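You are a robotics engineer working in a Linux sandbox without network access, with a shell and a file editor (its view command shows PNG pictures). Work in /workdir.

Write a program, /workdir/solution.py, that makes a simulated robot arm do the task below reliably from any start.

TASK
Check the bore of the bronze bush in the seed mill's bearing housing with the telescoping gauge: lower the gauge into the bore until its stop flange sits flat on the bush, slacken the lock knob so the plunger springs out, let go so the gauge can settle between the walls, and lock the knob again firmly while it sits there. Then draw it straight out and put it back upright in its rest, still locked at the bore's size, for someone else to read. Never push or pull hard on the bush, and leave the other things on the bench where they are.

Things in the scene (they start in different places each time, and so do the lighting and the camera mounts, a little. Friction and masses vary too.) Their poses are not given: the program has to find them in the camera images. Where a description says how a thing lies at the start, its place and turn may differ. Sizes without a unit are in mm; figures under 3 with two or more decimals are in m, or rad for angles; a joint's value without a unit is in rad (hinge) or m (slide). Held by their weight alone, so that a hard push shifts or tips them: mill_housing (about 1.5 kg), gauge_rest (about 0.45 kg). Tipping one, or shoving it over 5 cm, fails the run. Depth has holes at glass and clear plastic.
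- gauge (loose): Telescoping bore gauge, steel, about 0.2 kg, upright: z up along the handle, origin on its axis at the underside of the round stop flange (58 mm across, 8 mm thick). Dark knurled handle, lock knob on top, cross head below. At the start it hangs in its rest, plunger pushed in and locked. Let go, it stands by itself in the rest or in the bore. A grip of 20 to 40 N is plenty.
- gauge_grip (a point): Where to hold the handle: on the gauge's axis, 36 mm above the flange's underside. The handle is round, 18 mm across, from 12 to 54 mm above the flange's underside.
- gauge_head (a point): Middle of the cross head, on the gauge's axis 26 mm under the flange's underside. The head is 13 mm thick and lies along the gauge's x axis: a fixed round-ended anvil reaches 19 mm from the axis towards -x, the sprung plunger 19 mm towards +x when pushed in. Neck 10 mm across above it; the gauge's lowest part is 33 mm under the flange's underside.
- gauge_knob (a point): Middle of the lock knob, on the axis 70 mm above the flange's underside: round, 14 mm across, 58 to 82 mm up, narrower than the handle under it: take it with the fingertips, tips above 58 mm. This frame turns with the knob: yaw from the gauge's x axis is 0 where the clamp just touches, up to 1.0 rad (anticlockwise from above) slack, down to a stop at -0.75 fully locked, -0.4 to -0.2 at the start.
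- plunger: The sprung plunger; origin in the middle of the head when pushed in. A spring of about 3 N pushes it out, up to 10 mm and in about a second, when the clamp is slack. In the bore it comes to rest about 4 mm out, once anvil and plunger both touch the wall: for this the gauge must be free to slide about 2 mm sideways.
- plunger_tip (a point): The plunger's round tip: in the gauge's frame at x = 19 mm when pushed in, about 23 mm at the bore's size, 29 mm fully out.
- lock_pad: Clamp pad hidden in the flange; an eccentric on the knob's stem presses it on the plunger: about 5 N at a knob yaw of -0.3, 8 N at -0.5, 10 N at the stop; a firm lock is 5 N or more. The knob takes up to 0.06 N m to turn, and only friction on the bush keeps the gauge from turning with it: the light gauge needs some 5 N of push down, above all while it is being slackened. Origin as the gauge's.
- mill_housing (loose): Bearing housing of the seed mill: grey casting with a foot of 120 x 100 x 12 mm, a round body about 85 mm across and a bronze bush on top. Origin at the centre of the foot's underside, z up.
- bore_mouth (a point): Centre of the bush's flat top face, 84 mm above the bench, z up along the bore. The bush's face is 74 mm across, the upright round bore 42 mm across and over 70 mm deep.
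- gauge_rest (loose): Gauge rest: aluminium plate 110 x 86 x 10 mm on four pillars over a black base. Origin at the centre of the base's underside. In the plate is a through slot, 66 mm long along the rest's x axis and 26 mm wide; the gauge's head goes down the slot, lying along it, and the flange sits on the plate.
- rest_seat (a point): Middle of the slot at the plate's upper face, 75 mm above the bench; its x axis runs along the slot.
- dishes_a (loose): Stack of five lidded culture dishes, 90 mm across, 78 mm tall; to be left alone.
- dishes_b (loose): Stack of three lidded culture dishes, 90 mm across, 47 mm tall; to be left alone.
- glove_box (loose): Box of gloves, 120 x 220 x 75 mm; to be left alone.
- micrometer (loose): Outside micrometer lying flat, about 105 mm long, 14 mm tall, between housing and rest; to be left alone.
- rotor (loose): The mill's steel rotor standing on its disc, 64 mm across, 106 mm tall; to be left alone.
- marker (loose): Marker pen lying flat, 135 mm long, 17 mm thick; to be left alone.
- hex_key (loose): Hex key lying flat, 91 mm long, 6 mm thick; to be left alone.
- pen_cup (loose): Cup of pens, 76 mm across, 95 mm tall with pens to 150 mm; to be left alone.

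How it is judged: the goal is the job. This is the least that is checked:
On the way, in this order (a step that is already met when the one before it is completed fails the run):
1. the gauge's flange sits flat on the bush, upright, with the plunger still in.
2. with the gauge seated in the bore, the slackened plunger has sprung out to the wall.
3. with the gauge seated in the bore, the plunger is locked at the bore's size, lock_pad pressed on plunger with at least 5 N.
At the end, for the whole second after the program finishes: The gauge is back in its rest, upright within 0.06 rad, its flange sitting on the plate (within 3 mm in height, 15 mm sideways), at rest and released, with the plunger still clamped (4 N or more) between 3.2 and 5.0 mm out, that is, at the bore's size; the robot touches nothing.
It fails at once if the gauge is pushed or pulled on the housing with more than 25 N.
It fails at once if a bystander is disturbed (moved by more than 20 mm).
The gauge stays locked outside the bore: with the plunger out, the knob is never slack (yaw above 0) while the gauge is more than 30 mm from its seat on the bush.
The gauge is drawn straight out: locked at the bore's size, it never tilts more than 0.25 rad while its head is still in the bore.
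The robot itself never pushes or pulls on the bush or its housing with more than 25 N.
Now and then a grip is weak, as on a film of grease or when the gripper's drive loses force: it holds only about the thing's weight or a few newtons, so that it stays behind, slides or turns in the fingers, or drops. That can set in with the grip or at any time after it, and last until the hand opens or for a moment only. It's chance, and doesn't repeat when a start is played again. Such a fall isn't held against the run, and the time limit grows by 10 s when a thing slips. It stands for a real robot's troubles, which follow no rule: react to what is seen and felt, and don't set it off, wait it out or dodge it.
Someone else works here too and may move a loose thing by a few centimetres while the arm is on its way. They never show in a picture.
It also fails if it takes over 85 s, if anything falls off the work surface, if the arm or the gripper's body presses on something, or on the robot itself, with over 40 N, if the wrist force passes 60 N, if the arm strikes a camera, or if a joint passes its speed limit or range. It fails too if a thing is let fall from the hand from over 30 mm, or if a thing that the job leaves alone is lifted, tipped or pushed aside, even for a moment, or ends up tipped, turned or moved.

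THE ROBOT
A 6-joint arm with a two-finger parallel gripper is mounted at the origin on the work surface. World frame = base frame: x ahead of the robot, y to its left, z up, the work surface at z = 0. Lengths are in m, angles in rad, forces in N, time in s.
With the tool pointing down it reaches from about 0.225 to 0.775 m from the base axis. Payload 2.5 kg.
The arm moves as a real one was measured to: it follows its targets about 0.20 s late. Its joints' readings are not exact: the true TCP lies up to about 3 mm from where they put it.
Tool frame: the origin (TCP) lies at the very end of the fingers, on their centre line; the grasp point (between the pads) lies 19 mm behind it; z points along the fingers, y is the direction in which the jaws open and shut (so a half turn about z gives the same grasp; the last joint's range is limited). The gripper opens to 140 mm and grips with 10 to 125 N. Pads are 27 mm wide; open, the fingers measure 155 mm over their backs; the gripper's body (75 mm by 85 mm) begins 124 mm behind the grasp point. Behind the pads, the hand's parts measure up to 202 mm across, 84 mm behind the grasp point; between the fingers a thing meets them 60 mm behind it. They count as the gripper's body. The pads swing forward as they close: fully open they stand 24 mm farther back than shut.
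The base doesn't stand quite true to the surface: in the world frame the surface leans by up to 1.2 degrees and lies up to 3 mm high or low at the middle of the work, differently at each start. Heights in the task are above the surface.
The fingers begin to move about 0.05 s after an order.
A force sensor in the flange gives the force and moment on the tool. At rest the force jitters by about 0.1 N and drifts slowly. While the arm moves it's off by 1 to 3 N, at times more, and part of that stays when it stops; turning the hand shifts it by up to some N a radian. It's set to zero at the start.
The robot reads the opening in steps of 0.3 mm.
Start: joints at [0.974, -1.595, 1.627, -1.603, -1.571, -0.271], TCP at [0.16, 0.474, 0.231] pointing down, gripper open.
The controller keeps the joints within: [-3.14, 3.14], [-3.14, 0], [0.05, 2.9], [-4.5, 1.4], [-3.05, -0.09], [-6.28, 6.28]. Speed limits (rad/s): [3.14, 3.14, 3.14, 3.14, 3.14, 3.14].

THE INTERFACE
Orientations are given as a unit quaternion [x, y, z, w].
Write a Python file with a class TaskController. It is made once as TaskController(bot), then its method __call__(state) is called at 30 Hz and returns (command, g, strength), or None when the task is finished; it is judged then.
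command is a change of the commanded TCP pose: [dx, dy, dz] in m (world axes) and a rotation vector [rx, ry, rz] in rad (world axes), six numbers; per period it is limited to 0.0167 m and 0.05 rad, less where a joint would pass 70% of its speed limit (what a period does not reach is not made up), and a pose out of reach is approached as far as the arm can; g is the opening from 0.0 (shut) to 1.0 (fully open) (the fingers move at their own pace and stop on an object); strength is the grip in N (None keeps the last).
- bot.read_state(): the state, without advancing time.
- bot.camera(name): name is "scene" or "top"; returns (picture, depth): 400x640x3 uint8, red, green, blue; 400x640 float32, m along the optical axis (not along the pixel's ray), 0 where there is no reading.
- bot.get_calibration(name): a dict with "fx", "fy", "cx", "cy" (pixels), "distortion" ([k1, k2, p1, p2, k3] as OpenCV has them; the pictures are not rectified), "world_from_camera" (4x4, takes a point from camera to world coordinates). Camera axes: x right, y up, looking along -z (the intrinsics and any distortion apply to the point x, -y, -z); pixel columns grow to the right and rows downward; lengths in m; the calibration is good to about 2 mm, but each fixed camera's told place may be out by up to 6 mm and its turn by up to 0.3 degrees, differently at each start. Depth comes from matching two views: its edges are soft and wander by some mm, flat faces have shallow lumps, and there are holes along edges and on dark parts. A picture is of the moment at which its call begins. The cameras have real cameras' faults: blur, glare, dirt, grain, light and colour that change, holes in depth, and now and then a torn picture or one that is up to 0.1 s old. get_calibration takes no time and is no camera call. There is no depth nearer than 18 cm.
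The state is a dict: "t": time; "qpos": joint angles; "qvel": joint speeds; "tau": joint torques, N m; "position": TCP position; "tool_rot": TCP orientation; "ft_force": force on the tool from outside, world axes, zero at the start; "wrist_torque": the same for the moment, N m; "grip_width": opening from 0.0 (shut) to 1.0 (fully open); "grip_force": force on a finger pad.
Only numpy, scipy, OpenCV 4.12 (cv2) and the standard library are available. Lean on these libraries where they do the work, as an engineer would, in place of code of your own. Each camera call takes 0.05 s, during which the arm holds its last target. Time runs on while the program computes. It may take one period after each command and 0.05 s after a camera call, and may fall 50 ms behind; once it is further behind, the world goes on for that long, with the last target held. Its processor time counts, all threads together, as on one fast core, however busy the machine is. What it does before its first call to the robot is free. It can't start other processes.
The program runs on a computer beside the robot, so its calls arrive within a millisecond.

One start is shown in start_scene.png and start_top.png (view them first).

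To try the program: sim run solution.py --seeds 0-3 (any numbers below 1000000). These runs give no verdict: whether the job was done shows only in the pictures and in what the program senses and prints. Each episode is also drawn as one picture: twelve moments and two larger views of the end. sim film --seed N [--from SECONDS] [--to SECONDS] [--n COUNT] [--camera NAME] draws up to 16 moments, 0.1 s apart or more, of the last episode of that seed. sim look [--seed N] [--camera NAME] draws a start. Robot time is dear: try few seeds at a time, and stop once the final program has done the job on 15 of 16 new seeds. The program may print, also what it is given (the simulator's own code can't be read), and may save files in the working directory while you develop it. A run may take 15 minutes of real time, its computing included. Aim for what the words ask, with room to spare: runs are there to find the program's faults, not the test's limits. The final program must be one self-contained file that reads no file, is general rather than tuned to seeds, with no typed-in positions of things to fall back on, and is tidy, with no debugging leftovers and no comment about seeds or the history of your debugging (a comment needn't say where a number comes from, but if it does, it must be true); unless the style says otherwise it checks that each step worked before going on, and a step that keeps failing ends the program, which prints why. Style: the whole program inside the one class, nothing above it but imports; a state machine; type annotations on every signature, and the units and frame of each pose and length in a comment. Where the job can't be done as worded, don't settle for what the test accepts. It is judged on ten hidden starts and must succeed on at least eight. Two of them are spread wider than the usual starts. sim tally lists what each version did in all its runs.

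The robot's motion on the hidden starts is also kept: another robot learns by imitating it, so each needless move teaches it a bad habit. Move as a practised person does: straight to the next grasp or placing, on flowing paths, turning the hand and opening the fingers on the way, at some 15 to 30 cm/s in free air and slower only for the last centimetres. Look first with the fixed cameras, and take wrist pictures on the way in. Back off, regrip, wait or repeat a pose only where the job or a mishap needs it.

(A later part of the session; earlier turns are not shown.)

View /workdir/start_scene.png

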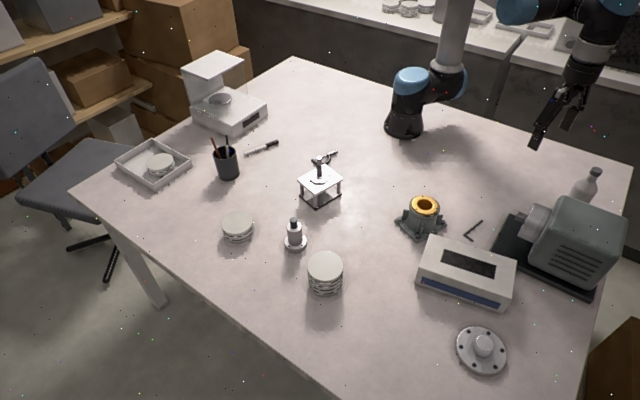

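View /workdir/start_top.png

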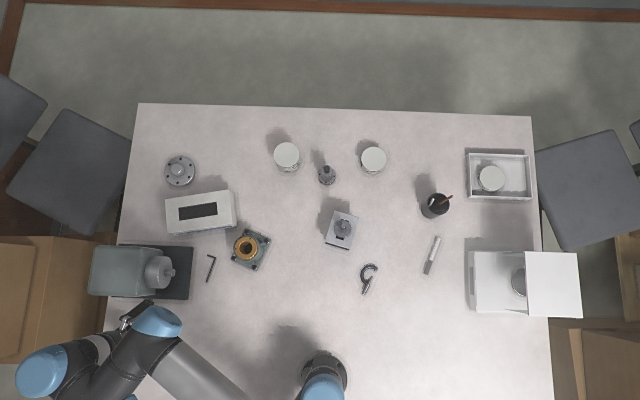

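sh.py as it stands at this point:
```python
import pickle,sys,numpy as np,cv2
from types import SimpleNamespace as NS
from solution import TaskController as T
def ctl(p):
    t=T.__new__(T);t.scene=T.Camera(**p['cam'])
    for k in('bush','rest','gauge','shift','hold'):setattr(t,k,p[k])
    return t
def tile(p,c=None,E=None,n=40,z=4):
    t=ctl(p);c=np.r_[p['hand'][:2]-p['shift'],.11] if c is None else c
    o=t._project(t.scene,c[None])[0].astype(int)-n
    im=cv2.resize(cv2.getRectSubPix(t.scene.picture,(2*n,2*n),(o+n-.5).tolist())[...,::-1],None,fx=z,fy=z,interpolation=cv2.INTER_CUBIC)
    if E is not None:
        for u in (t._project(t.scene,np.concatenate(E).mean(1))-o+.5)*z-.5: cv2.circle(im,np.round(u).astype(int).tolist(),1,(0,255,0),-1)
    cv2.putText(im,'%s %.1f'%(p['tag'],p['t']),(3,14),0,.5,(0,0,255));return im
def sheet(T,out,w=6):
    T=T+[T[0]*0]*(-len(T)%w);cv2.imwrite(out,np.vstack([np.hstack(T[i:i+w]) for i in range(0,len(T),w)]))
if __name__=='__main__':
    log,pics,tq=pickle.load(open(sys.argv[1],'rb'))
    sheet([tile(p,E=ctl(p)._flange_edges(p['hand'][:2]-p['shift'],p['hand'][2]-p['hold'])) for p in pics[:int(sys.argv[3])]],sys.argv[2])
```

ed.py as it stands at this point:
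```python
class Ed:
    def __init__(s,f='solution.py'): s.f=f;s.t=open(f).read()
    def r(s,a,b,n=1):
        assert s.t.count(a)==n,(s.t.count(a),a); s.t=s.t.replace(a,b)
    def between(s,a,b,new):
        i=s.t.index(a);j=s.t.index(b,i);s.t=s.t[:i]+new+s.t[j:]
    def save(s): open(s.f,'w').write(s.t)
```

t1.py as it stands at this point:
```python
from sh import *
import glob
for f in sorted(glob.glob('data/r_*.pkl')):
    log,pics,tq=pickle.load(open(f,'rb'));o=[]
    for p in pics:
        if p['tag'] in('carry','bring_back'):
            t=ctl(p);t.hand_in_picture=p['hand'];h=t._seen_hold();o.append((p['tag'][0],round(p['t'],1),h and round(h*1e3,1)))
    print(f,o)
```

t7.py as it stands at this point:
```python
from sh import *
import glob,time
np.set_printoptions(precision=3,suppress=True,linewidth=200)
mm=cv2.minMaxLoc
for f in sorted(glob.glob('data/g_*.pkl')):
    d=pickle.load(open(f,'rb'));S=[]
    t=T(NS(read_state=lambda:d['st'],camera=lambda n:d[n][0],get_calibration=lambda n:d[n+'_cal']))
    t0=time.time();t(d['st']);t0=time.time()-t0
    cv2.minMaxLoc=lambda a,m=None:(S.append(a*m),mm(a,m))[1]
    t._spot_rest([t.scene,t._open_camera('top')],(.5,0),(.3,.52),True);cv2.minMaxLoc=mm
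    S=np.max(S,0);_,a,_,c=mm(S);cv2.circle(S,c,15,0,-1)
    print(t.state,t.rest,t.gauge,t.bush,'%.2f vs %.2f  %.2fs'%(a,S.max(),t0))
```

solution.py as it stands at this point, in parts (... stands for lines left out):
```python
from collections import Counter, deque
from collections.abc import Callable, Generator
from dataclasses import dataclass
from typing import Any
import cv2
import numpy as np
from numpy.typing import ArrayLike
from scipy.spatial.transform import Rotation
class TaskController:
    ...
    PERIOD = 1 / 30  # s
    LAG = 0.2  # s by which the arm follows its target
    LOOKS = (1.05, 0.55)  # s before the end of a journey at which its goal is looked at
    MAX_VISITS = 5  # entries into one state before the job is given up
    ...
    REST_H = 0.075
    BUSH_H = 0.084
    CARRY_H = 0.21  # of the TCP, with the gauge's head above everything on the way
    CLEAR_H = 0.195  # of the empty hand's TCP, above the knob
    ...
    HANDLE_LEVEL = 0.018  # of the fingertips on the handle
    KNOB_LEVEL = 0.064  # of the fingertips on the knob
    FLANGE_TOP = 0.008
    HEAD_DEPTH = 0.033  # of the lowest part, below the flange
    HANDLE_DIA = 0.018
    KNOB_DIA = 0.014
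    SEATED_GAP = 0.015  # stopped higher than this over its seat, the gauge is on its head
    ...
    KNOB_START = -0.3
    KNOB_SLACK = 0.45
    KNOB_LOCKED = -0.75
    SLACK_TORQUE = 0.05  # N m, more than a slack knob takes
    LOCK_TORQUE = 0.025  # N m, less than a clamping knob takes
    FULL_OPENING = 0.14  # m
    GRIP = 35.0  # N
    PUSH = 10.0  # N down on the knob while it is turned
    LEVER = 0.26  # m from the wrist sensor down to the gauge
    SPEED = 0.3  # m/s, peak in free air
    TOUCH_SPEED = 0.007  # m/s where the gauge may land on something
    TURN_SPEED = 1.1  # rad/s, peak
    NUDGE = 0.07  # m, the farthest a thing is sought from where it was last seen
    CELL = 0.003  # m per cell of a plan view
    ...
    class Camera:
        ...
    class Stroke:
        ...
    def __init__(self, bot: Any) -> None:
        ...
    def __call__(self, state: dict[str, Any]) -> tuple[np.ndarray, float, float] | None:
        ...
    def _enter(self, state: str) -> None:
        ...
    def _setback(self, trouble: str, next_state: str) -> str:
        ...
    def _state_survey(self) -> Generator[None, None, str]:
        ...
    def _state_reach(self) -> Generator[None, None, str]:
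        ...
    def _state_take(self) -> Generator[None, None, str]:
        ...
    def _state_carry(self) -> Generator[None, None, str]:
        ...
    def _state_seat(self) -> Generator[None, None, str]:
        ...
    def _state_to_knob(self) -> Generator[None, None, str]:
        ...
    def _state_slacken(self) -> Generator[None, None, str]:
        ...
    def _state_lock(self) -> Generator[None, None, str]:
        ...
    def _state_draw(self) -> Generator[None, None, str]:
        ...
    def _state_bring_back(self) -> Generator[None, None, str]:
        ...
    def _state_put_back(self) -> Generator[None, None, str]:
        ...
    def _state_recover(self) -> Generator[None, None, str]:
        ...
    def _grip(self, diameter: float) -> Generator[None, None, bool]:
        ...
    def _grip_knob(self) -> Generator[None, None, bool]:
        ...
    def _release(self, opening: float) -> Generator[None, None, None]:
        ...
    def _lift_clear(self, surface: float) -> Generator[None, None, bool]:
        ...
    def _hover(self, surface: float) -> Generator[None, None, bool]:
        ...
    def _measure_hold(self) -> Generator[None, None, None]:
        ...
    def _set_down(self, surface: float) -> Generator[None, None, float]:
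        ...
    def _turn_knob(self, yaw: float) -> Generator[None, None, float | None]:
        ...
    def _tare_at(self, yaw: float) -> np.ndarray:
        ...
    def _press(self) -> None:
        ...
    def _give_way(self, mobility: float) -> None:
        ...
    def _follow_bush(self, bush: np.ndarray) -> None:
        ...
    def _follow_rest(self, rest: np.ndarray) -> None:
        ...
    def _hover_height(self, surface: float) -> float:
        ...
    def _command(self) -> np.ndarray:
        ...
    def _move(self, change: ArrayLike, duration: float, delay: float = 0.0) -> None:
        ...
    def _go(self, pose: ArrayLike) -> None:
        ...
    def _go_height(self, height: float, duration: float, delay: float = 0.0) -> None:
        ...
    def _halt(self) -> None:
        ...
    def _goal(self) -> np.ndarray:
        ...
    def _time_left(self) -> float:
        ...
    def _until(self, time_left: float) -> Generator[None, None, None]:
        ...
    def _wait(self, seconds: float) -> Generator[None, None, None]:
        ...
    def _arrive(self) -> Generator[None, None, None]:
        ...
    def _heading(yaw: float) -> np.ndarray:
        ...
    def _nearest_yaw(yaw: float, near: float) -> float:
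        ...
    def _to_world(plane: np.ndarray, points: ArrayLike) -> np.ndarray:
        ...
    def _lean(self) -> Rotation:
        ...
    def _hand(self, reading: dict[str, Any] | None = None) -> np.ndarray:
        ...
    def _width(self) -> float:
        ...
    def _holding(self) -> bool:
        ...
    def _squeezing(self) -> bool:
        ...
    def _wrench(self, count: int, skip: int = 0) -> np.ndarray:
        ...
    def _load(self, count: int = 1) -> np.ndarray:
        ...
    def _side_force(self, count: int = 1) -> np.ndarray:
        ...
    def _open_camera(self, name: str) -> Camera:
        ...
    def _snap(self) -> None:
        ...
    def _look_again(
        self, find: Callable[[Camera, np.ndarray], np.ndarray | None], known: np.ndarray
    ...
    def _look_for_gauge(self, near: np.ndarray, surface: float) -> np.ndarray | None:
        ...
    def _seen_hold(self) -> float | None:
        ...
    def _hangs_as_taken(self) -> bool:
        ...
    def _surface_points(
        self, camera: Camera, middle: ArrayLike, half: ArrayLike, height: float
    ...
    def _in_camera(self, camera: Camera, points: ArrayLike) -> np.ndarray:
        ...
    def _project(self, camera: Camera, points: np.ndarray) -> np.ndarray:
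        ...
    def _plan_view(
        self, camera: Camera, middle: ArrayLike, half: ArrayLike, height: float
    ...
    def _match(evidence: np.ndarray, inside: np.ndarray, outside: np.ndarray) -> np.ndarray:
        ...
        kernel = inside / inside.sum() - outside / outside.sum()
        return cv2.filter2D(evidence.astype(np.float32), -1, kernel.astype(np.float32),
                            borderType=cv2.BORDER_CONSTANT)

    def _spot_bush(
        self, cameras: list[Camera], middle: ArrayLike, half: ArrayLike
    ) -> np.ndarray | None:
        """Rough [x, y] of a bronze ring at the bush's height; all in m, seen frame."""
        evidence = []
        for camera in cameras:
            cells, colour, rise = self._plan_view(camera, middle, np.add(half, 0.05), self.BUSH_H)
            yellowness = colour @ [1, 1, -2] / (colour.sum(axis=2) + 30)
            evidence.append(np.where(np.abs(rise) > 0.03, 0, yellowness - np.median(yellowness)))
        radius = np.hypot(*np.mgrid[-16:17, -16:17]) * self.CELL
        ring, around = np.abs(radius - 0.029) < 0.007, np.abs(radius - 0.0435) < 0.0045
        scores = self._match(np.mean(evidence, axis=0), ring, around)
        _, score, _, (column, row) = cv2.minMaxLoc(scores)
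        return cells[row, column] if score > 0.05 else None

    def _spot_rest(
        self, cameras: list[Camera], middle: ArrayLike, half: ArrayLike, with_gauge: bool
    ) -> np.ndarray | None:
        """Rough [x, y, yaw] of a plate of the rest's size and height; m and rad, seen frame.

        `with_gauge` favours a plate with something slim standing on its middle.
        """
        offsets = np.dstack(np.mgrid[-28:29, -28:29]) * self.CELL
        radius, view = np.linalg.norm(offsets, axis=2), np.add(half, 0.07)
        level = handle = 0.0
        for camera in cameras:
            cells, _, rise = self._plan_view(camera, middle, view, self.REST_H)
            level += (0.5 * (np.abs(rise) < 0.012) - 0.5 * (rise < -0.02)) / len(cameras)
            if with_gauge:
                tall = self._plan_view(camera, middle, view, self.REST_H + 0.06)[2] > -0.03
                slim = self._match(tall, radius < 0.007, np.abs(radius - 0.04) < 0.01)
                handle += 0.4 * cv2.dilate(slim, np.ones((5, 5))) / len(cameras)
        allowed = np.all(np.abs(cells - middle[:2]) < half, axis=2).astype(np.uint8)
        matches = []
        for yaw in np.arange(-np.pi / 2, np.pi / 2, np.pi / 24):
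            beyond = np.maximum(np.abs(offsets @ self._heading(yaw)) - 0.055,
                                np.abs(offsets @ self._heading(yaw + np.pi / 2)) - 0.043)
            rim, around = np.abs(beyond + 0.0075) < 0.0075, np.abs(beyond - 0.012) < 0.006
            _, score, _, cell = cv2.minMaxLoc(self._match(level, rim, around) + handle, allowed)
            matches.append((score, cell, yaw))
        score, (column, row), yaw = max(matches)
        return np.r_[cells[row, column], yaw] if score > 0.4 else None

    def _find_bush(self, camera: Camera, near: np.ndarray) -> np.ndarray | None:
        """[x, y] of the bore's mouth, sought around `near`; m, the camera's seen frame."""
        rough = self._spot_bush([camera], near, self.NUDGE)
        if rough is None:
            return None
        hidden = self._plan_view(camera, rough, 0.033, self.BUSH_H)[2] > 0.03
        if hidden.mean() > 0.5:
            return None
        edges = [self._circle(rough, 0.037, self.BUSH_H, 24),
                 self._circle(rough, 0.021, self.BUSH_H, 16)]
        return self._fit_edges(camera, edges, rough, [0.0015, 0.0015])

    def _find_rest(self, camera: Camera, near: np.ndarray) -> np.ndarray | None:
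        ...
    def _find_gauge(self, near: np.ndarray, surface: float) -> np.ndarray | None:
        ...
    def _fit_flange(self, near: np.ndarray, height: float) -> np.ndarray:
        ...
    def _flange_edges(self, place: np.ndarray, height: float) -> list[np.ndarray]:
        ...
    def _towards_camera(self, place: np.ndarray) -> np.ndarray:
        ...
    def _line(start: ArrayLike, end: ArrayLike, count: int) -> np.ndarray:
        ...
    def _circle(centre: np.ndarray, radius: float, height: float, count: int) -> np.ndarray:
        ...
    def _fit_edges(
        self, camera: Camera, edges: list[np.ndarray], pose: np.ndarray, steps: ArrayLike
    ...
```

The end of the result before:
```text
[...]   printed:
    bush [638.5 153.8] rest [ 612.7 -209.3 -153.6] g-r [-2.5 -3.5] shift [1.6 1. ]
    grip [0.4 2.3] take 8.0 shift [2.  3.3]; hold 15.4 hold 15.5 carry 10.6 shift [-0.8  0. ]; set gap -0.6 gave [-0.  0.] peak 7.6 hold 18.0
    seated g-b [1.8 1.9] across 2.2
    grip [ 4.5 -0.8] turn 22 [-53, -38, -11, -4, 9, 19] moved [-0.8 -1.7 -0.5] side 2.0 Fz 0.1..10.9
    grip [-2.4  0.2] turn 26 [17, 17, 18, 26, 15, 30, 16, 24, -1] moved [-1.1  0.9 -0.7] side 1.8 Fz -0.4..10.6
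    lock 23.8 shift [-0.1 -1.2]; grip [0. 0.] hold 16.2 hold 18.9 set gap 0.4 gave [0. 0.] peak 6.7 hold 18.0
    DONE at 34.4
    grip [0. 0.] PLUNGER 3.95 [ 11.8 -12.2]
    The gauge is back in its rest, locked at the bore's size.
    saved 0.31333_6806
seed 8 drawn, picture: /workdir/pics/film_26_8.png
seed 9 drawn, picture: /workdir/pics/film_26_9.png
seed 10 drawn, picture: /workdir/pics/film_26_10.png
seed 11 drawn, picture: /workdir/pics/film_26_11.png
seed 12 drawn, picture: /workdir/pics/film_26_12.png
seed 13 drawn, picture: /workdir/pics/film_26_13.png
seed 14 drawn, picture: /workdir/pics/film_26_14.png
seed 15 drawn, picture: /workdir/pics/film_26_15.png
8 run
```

```bash
cd /workdir; cat > t8.py <<'E'
from sh import *
import glob
np.set_printoptions(precision=1,suppress=True,linewidth=200)
O=[]
for k in sys.argv[1:]:
    log,pics,_=pickle.load(open(glob.glob(f'data/r_*{k}.pkl')[0],'rb'))
    for p in [p for p in pics if p['tag']=='carry'][:12]:
        t=ctl(p);b=t._find_bush(t.scene,t.bush);r=t._spot_bush([t.scene],t.bush,.07);t.hand_in_picture=p['hand']
        print(k,'%.1f'%p['t'],t.bush*1e3,b if b is None else b*1e3,r if r is None else r*1e3,p['hand']*1e3,t._seen_hold())
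        O.append(tile(p,np.r_[t.bush,.12],t._flange_edges(p['hand'][:2]-p['shift'],p['hand'][2]-p['hold'])+[t._circle(t.bush if b is None else b,.037,.084,24)]))
sheet(O,'a.png')
E
python3 t8.py 6685 6725; python3 pl.py data/r_0.35919_6817.pkl 4 15 b.png
```

View /workdir/a.png

View /workdir/b.png

```text
6685 8.3 [545.1 188.9] [558.8 199.2] [554.1 194.9] [ 507.9  -80.7  207.7 -123.2] 0.017971624185805522
6685 8.3 [545.1 188.9] [557.4 200.5] [554.1 194.9] [ 509.4  -68.9  208.5 -123.2] 0.01882809652693409
6685 8.9 [558.1 199.8] [559.6 197.5] [555.1 193.8] [ 533.4   63.1  210.  -122.9] 0.020748164674396323
6685 10.1 [558.1 199.8] [555.2 200.9] [561.1 202.8] [ 554.3  199.2  147.4 -122.8] 0.018031444965317868
6685 12.2 [558.1 199.8] [555.2 200.7] [561.1 202.8] [ 554.4  198.2  146.6 -122.8] 0.02317908857647575
6685 12.2 [558.1 199.8] [555.2 200.7] [561.1 202.8] [ 554.4  198.2  146.7 -122.9] 0.02500754179134001
6685 12.6 [558.1 199.8] [555.2 200.7] [561.1 202.8] [ 554.4  198.2  146.8 -122.9] 0.02331775643454386
6685 12.6 [558.1 199.8] [555.2 200.7] [561.1 202.8] [ 554.4  198.2  146.8 -122.9] 0.023113937858397042
6685 12.6 [558.1 199.8] [555.2 200.7] [561.1 202.8] [ 554.4  198.2  146.8 -122.8] 0.02269053775596306
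6685 13.7 [558.1 199.8] [555.2 200.9] [561.1 202.8] [ 554.4  198.3  151.7 -122.8] 0.021704872691487985
6685 16.5 [558.1 199.8] [555.2 200.9] [561.1 202.8] [ 555.9  198.7  151.7 -122.8] 0.02206299993772192
6685 16.5 [558.1 199.8] [555.2 200.9] [561.1 202.8] [ 555.9  198.7  151.8 -122.8] 0.023012431632992512
6725 7.1 [ 425.1 -207.2] [ 425.2 -207.7] [ 431.1 -204.2] [473.4  47.9 210.  409.3] 0.018081558946340746
6725 7.7 [ 425.1 -207.2] [ 425.4 -208.2] [ 431.1 -204.2] [450.3 -94.9 209.9 409.1] 0.02159846643149809
6725 8.9 [ 425.1 -207.2] [ 407.9 -211.9] [ 410.1 -216.2] [ 430.5 -210.6  147.3  409.2] 0.07767173861244689
6725 8.9 [ 425.1 -207.2] [ 415.6 -215.3] [ 410.1 -216.2] [ 430.5 -210.7  147.1  409.1] 0.023533463713063273
6725 8.9 [ 425.1 -207.2] [ 408.6 -212. ] [ 410.1 -216.2] [ 430.5 -210.7  147.   409.1] 0.02622890277639369
6725 9.2 [ 425.1 -207.2] [ 408.8 -211.9] [ 410.1 -216.2] [ 430.5 -210.7  146.9  409.2] 0.07277734284537105
6725 9.2 [ 425.1 -207.2] [ 409.1 -211.7] [ 410.1 -216.2] [ 430.5 -210.7  146.9  409.1] 0.02192169161854126
6725 9.2 [ 425.1 -207.2] [ 416.  -215.1] [ 410.1 -216.2] [ 430.5 -210.7  146.9  409.1] 0.02352393988756437
6725 12.1 [ 408.2 -211.9] [ 405.7 -217.3] [ 411.2 -214.9] [ 416.6 -212.9  152.   409.1] 0.014927424682331818
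6725 12.1 [ 408.2 -211.9] [ 405.9 -217.3] [ 411.2 -214.9] [ 416.6 -212.9  152.2  409.1] 0.01199793181855132
6725 12.1 [ 405.8 -217.3] [ 407.3 -212.8] [ 411.8 -214.3] [ 416.6 -212.9  152.3  409.1] 0.012515999565514212
6725 12.9 [ 405.8 -217.3] [ 406.1 -217.3] [ 408.8 -217.3] [ 414.7 -217.6  152.4  409.1] 0.020884082753782486
```

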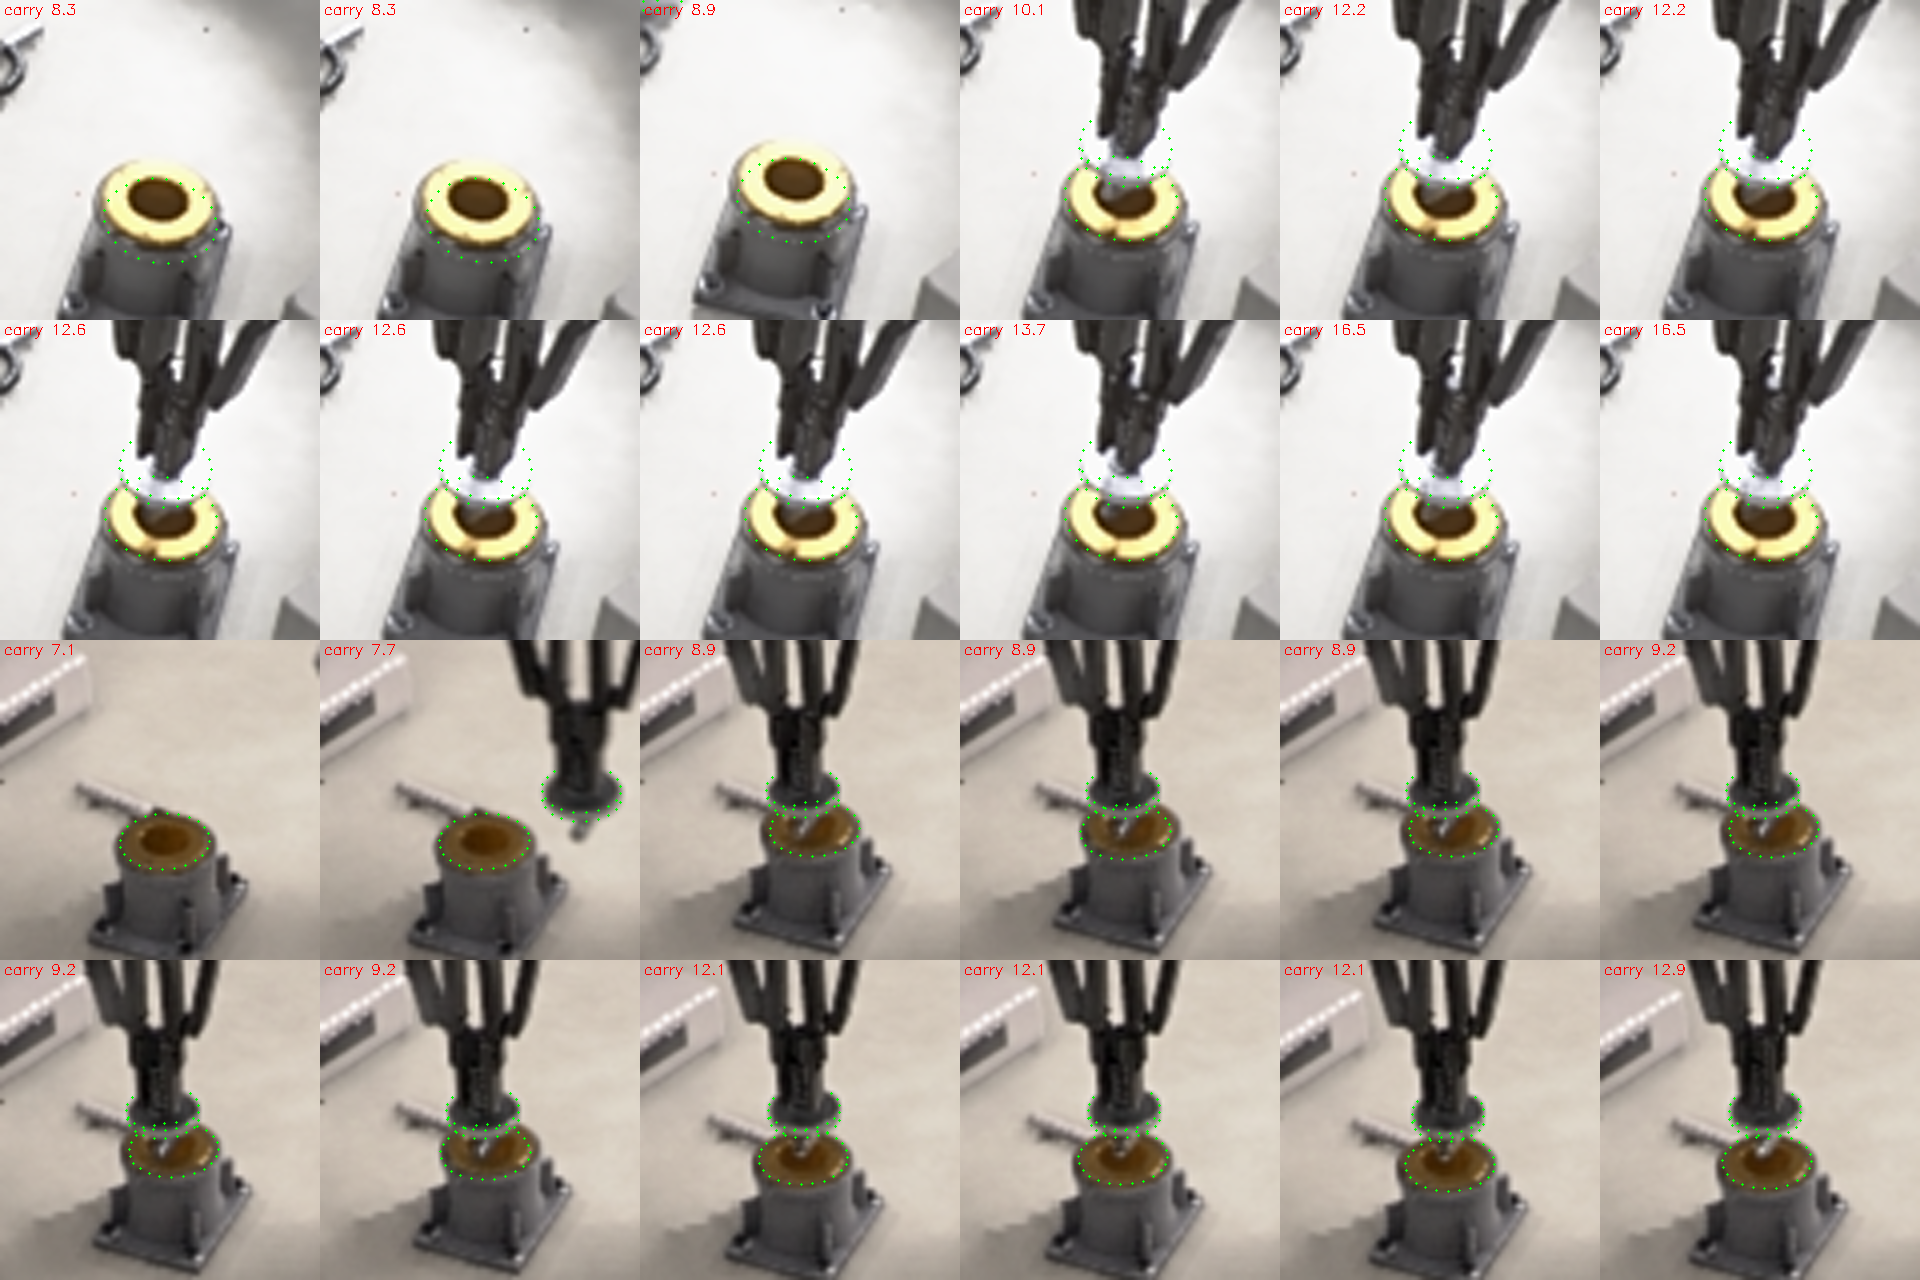

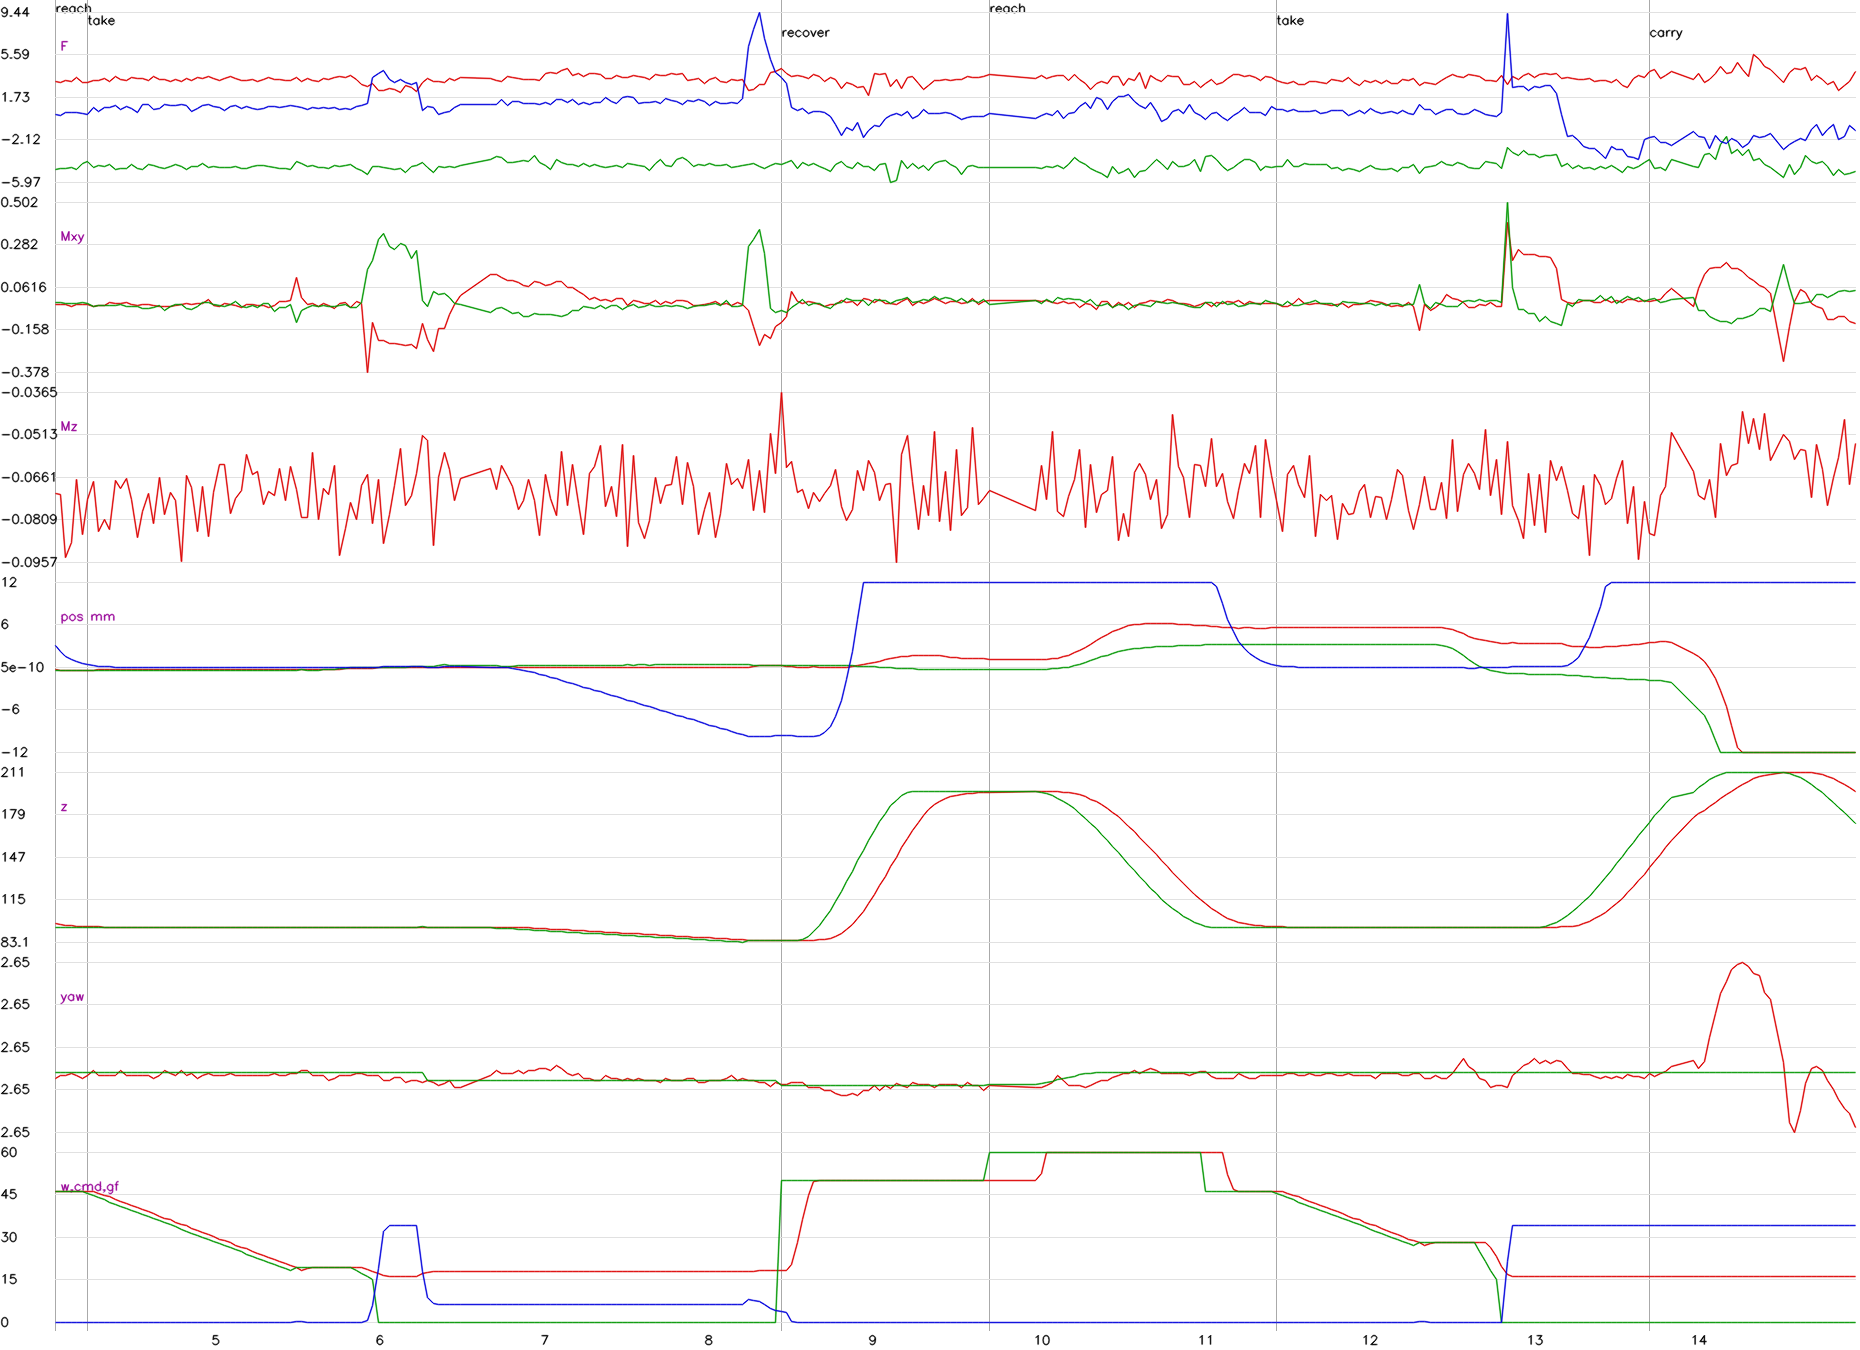

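```bash
cd /workdir; python3 - <<'E'
from ed import Ed
e=Ed()
e.between('''        evidence = []
        for camera in cameras:
            cells, colour, rise''',"    def _spot_rest(",'''        radius = np.hypot(*np.mgrid[-16:17, -16:17]) * self.CELL
        bore, face = radius < 0.02, np.abs(radius - 0.0275) < 0.0055
        rim, around = np.abs(radius - 0.031) < 0.0065, np.abs(radius - 0.043) < 0.0045
        scores = 0.0
        for camera in cameras:
            cells, colour, rise = self._plan_view(camera, middle, np.add(half, 0.05), self.BUSH_H)
            brightness = colour.sum(axis=2) + 30
            yellowness = colour @ [1, 1, -2] / brightness
            bronze = np.clip((yellowness - np.median(yellowness)) / 0.18, 0, 1)
            bronze[rise < -0.04] = 0.0
            bronze[rise > 0.03] = 0.4  # hidden, so it may or may not be bronze
            hole = self._match(np.log(brightness), face, bore)
            disc = self._match(bronze, rim, around)
            scores += disc * (1 + np.tanh(hole)) / len(cameras)
        _, score, _, (column, row) = cv2.minMaxLoc(scores)
        return cells[row, column] if score > 0.45 else None

''')
e.r("Rough [x, y] of a bronze ring at the bush's height;","Rough [x, y] of a bronze ring round a dark hole at the bush's height;")
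e.r("rough, [0.0015, 0.0015])","rough, [0.001, 0.001])")
e.save()
E
cat > t9.py <<'E'
from sh import *
import glob
np.set_printoptions(precision=1,suppress=True,linewidth=220)
mm=cv2.minMaxLoc;S=[0]
def m2(a,m=None): r=mm(a,m);S[0]=r[1];return r
cv2.minMaxLoc=m2
fm=lambda x:'None' if x is None else '%4.1f,%4.1f'%tuple(x)
for f in sorted(glob.glob('data/r_*.pkl')):
    log,pics,_=pickle.load(open(f,'rb'));P=[p for p in pics if p['tag']=='carry'];ref=pics[0]['bush'];o=[]
    for p in [pics[0]]+(P if f[-8:-4] in('6725',) else P[:2]+P[-1:]):
        t=ctl(p);b=t._find_bush(t.scene,ref);r=t._spot_bush([t.scene],ref,.07)
        o.append('%s (%s) %.2f'%(fm(None if b is None else (b-ref)*1e3),fm(None if b is None else (r-b)*1e3),S[0]))
    print(f[-8:-4],' | '.join(o))
for f in sorted(glob.glob('data/g_*.pkl')):
    d=pickle.load(open(f,'rb'))
    t=T(NS(read_state=lambda:d['st'],camera=lambda n:d[n][0],get_calibration=lambda n:d[n+'_cal']))
    c=t._open_camera('top');r=t._spot_bush([c],(.5,0),(.3,.52));print(r*1e3,t._find_bush(c,r)*1e3,S)
E
python3 t9.py
```

```text
5995 -0.9,-0.2 ( 3.9, 3.2) 0.71 | -3.9,-0.3 ( 3.9, 3.3) 0.89 | -0.9,-0.2 ( 3.9, 3.2) 0.71 | -3.9,-0.2 ( 3.9, 0.2) 0.74
6709 -0.2,-0.1 ( 3.2, 0.1) 1.46 | -0.1, 0.0 ( 3.1, 0.0) 1.52 | -0.1, 0.0 ( 3.1, 0.0) 1.55 |  0.0, 0.1 ( 3.0, 2.9) 1.04
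6806 -0.2, 0.1 ( 3.2,-0.1) 1.45 | -0.2, 0.1 ( 3.2,-0.1) 1.47 | -0.2, 0.1 ( 3.2,-0.1) 1.45 |  0.0, 0.2 ( 3.0, 2.8) 0.83
6763 -0.1, 0.1 ( 3.1, 2.9) 1.21 |  0.0, 0.0 ( 3.0, 3.0) 1.21 |  0.2,-0.2 ( 2.8, 3.2) 1.20 |  0.1, 0.5 ( 2.9, 2.5) 1.00
8815 -0.1, 0.0 ( 3.1, 3.0) 1.18 |  0.0,-0.2 ( 3.0, 3.2) 1.17 | -0.4,-0.1 ( 3.4, 3.1) 1.18 | 17.7,-8.3 ( 3.4, 2.4) 0.98
5996 -0.2, 0.5 ( 3.2,-0.5) 1.44 | -0.2, 0.3 ( 3.2,-0.3) 1.43 | -0.2, 0.5 ( 3.2,-0.5) 1.41 | -0.7, 0.2 ( 3.7, 2.8) 1.09
6008  0.1,-0.2 ( 2.9, 0.2) 1.32 | -0.1, 0.1 ( 3.1,-0.1) 1.35 |  0.0,-0.1 ( 3.0, 0.1) 1.34 |  0.0,-0.1 ( 3.0, 3.1) 1.08
5485 -0.1,-0.2 ( 3.1, 0.2) 1.43 | -0.1,-0.2 ( 3.1, 0.2) 1.40 | -0.2, 0.1 ( 3.2,-0.1) 1.31 |  0.0, 0.0 ( 3.0, 3.0) 1.16
8794 -0.2,-0.4 ( 3.2, 0.4) 1.44 | -0.1,-0.1 ( 3.1, 0.1) 1.40 |  0.0, 0.0 ( 3.0, 0.0) 1.40 | -0.5, 0.0 ( 3.5, 3.0) 1.13
6790  0.1,-0.2 ( 2.9, 3.2) 1.30 |  0.3,-0.3 ( 2.7, 3.3) 1.29 |  0.3,-0.3 ( 2.7, 3.3) 1.28 |  0.5,-0.3 ( 2.5, 3.3) 1.09
5486  0.1,-0.1 ( 2.9, 3.1) 1.25 |  0.0,-0.1 ( 3.0, 3.1) 1.31 |  0.1, 0.0 ( 2.9, 3.0) 1.23 | -0.3, 0.5 ( 3.3, 2.5) 1.01
8838  0.0,-0.1 ( 3.0, 3.1) 1.24 |  0.0,-0.1 ( 3.0, 3.1) 1.28 |  0.2,-0.1 ( 2.8, 3.1) 1.24 | -0.2, 0.0 ( 3.2, 3.0) 0.93
6725 -0.2,-0.1 ( 3.2, 3.1) 1.19 | -0.4,-0.3 ( 3.4, 3.3) 1.16 |  0.2,-0.9 ( 2.8, 3.9) 1.17 | -16.9,-4.4 ( 1.9,-1.6) 0.75 | -17.0,-5.2 ( 2.0,-0.8) 0.77 | -16.6,-5.0 ( 1.6,-1.0) 0.78 | -16.1,-4.4 ( 1.1,-1.6) 0.77 | -15.9,-4.1 ( 0.9,-1.9) 0.76 | -15.9,-4.1 ( 0.9,-1.9) 0.79 | -18.9,-10.1 ( 3.9, 1.1) 1.01 | -18.9,-10.0 ( 3.9, 1.0) 1.00 | -17.8,-5.8 ( 2.8,-0.2) 1.03 | -18.9,-10.1 ( 3.9, 1.1) 1.02 | -18.9,-10.1 ( 3.9, 1.1) 1.02 | -18.9,-10.2 ( 3.9, 1.2) 1.00 | -18.9,-10.0 ( 3.9, 1.0) 0.92
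6685 -0.9,-0.1 ( 3.9, 0.1) 1.37 | -0.9, 0.0 ( 3.9, 3.0) 1.30 | -0.9, 0.0 ( 3.9, 3.0) 1.27 |  8.1,12.7 ( 3.9, 2.3) 1.12
6817 -0.4, 0.0 ( 3.4, 3.0) 1.35 | -16.9,-26.5 ( 1.9, 2.5) 1.16 | -16.9,-26.6 ( 1.9, 2.6) 1.15 | -15.9,-26.6 ( 3.9, 2.6) 1.10
6712 -0.2,-0.5 ( 3.2, 0.5) 1.42 | -0.2,-0.2 ( 0.2, 0.2) 1.39 | -0.2,-0.1 ( 0.2, 0.1) 1.37 |  0.1, 0.1 ( 2.9, 2.9) 1.10
6001 -0.8, 0.0 ( 3.8, 3.0) 1.39 | -0.8, 0.0 ( 3.8, 3.0) 1.35 | -0.8, 0.0 ( 3.8, 3.0) 1.37 | -0.9, 0.0 ( 3.9, 3.0) 1.17
[614. 135.] [613.6 134.1] [1.5249583721160889]
[488.  78.] [487.5  78.8] [1.446652889251709]
[488. 237.] [488.6 238.5] [1.34080171585083]
[533. 129.] [531.5 128.9] [1.4812415838241577]
[611.  84.] [612.   84.9] [0.7000787854194641]
[ 557. -249.] [ 557.8 -248.1] [1.5090101957321167]
```

```bash
cd /workdir; python3 - <<'E'
from ed import Ed
e=Ed()
e.r("        scores = 0.0\n","        height = self.BUSH_H - 0.003  # halfway down the bush's side, which is bronze too\n        scores = 0.0\n")
e.r("np.add(half, 0.05), self.BUSH_H)","np.add(half, 0.05), height)")
e.save()
E
python3 t9.py | cut -c1-330
cat > t10.py <<'E'
from sh import *
import glob
np.set_printoptions(precision=1,suppress=True,linewidth=220)
D=[]
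for f in sorted(glob.glob('data/r_*.pkl')):
    log,pics,_=pickle.load(open(f,'rb'));K=[p for p in pics if p['tag']=='to_knob']
    if not K: continue
    t=ctl(K[0]);g=t._find_gauge(t.bush,.084);p=[p for p in pics if p['tag']=='carry'][-1]
    hs=[l for l in log if l['tag']=='seat'][-1]['pose']
    D.append((f[-8:-4],p,g+p['hand'][:2]-hs[:2],hs[2]-.102))
print([d[0] for d in D])
def ev(n,fn):
    E=[]
    for k,p,tr,dz in D:
        t=ctl(p);h=p['hand'];v=t._towards_camera(tr);e=(fn(t,h[:2]-t.shift,h[2]-.018)-tr)*1e3;E.append([e@v,e@(v[::-1]*[-1,1])])
    E=np.array(E);print(n,E[:,0],np.sqrt((E**2).mean(0)))
ev('dead',lambda t,a,h:a)
for s in(.0008,.0012,.002):
  for I in((0,1,2),(1,2),(2,),(0,1)):
    ev((s,I),lambda t,a,h:t._fit_edges(t.scene,[t._flange_edges(a,h)[i] for i in I],a,[s,s]))
E
python3 t10.py
```

```text
5995 -3.9,-0.5 ( 3.9, 0.5) 0.71 | -4.8,-0.5 ( 1.8, 3.5) 0.87 | -3.9,-0.3 ( 3.9, 3.3) 0.70 | -5.1,-0.5 ( 2.1, 0.5) 0.73
6709 -0.2,-0.1 ( 0.2, 0.1) 1.49 | -0.1, 0.0 ( 0.1, 0.0) 1.52 | -0.1, 0.0 ( 0.1, 0.0) 1.53 |  0.0, 0.1 ( 3.0,-0.1) 1.03
6806 -0.2, 0.1 ( 0.2,-0.1) 1.48 | -0.2, 0.1 ( 0.2,-0.1) 1.50 | -0.2, 0.1 ( 0.2,-0.1) 1.48 |  0.2, 0.0 (-0.2, 0.0) 0.83
6763  0.0, 0.0 ( 0.0, 0.0) 1.23 |  0.0, 0.0 ( 0.0, 0.0) 1.23 |  0.2,-0.3 (-0.2, 0.3) 1.22 |  0.1, 0.5 (-0.1,-0.5) 0.99
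8815 -0.1, 0.0 ( 0.1, 0.0) 1.19 | -0.1,-0.2 ( 0.1, 0.2) 1.18 | -0.4,-0.1 ( 0.4, 0.1) 1.19 | 17.7,-8.4 ( 0.3,-0.6) 0.95
5996 -0.2, 0.5 ( 0.2,-0.5) 1.43 | -0.2, 0.3 ( 0.2,-0.3) 1.43 | -0.2, 0.5 ( 0.2,-0.5) 1.41 | -0.8, 0.2 ( 0.8,-0.2) 1.07
6008  0.1,-0.2 (-0.1, 0.2) 1.35 | -0.1, 0.1 ( 0.1,-0.1) 1.34 |  0.0,-0.1 ( 0.0, 0.1) 1.35 | -0.1,-0.1 ( 0.1, 0.1) 1.07
5485 -0.1,-0.2 ( 0.1, 0.2) 1.42 | -0.1,-0.2 ( 0.1, 0.2) 1.41 | -0.2, 0.1 ( 0.2,-0.1) 1.29 |  0.0, 0.0 ( 3.0, 0.0) 1.18
8794 -0.2,-0.4 ( 0.2, 0.4) 1.43 | -0.1,-0.1 ( 0.1, 0.1) 1.40 | -0.1,-0.1 ( 0.1, 0.1) 1.40 | -0.3,-0.1 ( 3.3, 0.1) 1.15
6790  0.1,-0.2 (-0.1, 0.2) 1.29 |  0.2,-0.3 (-0.2, 0.3) 1.28 |  0.3,-0.5 (-0.3, 0.5) 1.27 |  0.3,-0.2 (-0.3, 0.2) 1.06
5486  0.0,-0.1 ( 0.0, 0.1) 1.26 |  0.0,-0.1 ( 0.0, 0.1) 1.32 |  0.1, 0.1 (-0.1,-0.1) 1.23 | -0.3, 0.5 ( 0.3,-0.5) 0.99
8838  0.0,-0.1 ( 0.0, 0.1) 1.25 |  0.0,-0.1 ( 0.0, 0.1) 1.28 |  0.2,-0.1 (-0.2, 0.1) 1.24 | -0.5, 0.1 ( 0.5,-0.1) 0.91
6725 -0.2,-0.1 ( 0.2, 0.1) 1.20 | -0.5,-0.3 ( 0.5, 0.3) 1.16 |  0.2,-1.0 (-0.2, 1.0) 1.17 | -17.1,-5.2 (-0.9,-3.8) 0.75 | -16.6,-5.1 (-1.4,-3.9) 0.77 | -16.4,-5.1 (-1.6,-3.9) 0.77 | -16.4,-5.2 (-1.6,-3.8) 0.76 | -20.9,-11.6 ( 2.9, 2.7) 0.76 | -16.5,-5.1 (-1.5,-3.9) 0.78 | -19.5,-10.3 ( 1.5, 1.3) 1.01 | -19.2,-10.0 ( 1.2, 1.0) 1.
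6685 -2.3, 0.0 ( 2.3, 0.0) 1.39 | -2.2,-0.2 ( 2.2, 0.2) 1.30 | -2.2,-0.2 ( 2.2, 0.2) 1.27 |  6.0,12.7 ( 3.0, 2.3) 1.07
6817 -0.5, 0.0 ( 0.5, 0.0) 1.35 | -16.8,-26.6 (-1.2,-0.4) 1.14 | -16.9,-26.8 (-1.1,-0.2) 1.13 | -17.0,-26.8 ( 2.0,-0.2) 1.08
6712 -0.2,-0.5 ( 0.2, 0.5) 1.43 | -0.2,-0.2 ( 0.2, 0.2) 1.39 | -0.2,-0.1 ( 0.2, 0.1) 1.39 |  0.1, 0.2 ( 2.9,-0.2) 1.10
6001 -0.9, 0.0 ( 0.9, 3.0) 1.36 | -0.9, 0.0 ( 0.9, 3.0) 1.32 | -0.8, 0.0 ( 0.8, 3.0) 1.34 | -0.9, 0.0 ( 0.9, 3.0) 1.15
[614. 135.] [613.6 134.1] [1.5370038747787476]
[488.  78.] [487.5  78.8] [1.4129382371902466]
[488. 240.] [488.6 238.5] [1.3582384586334229]
[533. 129.] [531.5 128.9] [1.4920343160629272]
[611.  84.] [612.   84.9] [0.6954848170280457]
[ 557. -249.] [ 557.8 -248.1] [1.5093374252319336]
['5995', '6709', '6806', '6763', '5996', '6008', '5485', '6790', '5486', '6725', '6817', '6712', '6001']
dead [ 1.6 -3.3 -6.4 -1.3  1.3  1.4  2.9  0.5 -3.1 -6.5 -3.4  3.6  1.6] [3.4 2. ]
(0.0008, (0, 1, 2)) [-1.  -4.  -2.1 -1.6 -1.7 -0.  -0.3 -2.7 -2.9 -2.3 -6.2  1.1 -0.5] [2.6 1. ]
(0.0008, (1, 2)) [-1.  -4.3 -8.8 -0.6 -0.9 -1.   1.8  3.9 -3.4 -2.2 -5.6  0.1 -0.5] [3.6 0.9]
(0.0008, (2,)) [ -1.1   1.1  -8.9  -0.6  -2.3  -1.1  -1.   -3.4  -4.7 -10.9  -6.5   0.1  -0.7] [4.7 1.3]
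(0.0008, (0, 1)) [-0.2 -7.6 -2.2 -4.4 -0.8  5.6  4.7  2.1 -1.  -2.2 -5.6  6.1  4.1] [4.2 2.1]
(0.0012, (0, 1, 2)) [-1.8  1.7 -0.7 -1.6 -1.4 -0.2 -1.6 -2.7 -2.9 -2.5 -6.2  1.2 -1.3] [2.4 0.8]
(0.0012, (1, 2)) [-1.3  1.7 -1.1 -0.6 -0.9 -1.2  1.5  4.3 -3.3 -0.5 -5.4  0.1 -0.8] [2.3 0.8]
(0.0012, (2,)) [ -2.1   2.3  -0.8  -0.6  -2.4  -1.2  -1.   -4.6  -4.7 -13.1  -6.7  -0.1  -0.8] [4.6 1.2]
(0.0012, (0, 1)) [-1.8 -9.6 -0.4 -4.5 -1.   6.   4.7  2.  -1.  -2.1 -5.6  6.   2.1] [4.4 2. ]
(0.002, (0, 1, 2)) [-2.8  2.8 -0.2 -1.5 -1.6 -0.  -1.5 -2.8 -2.8 -2.3 -6.3  1.1 -0.9] [2.5 0.6]
(0.002, (1, 2)) [-5.   2.7 -0.6 -0.7 -1.1 -1.2  1.7  4.  -3.3  0.4 -5.8 -0.  -1. ] [2.8 0.9]
(0.002, (2,)) [ -5.    3.  -11.8  -0.5  -2.4  -1.1  -0.9 -10.3  -4.6 -15.   -6.8  -0.   -0.8] [6.7 1. ]
(0.002, (0, 1)) [ -1.7 -12.7   3.9  -4.4  -1.    6.2   4.8   2.    5.   -1.9  -5.8   6.1   7. ] [5.6 1.6]
```

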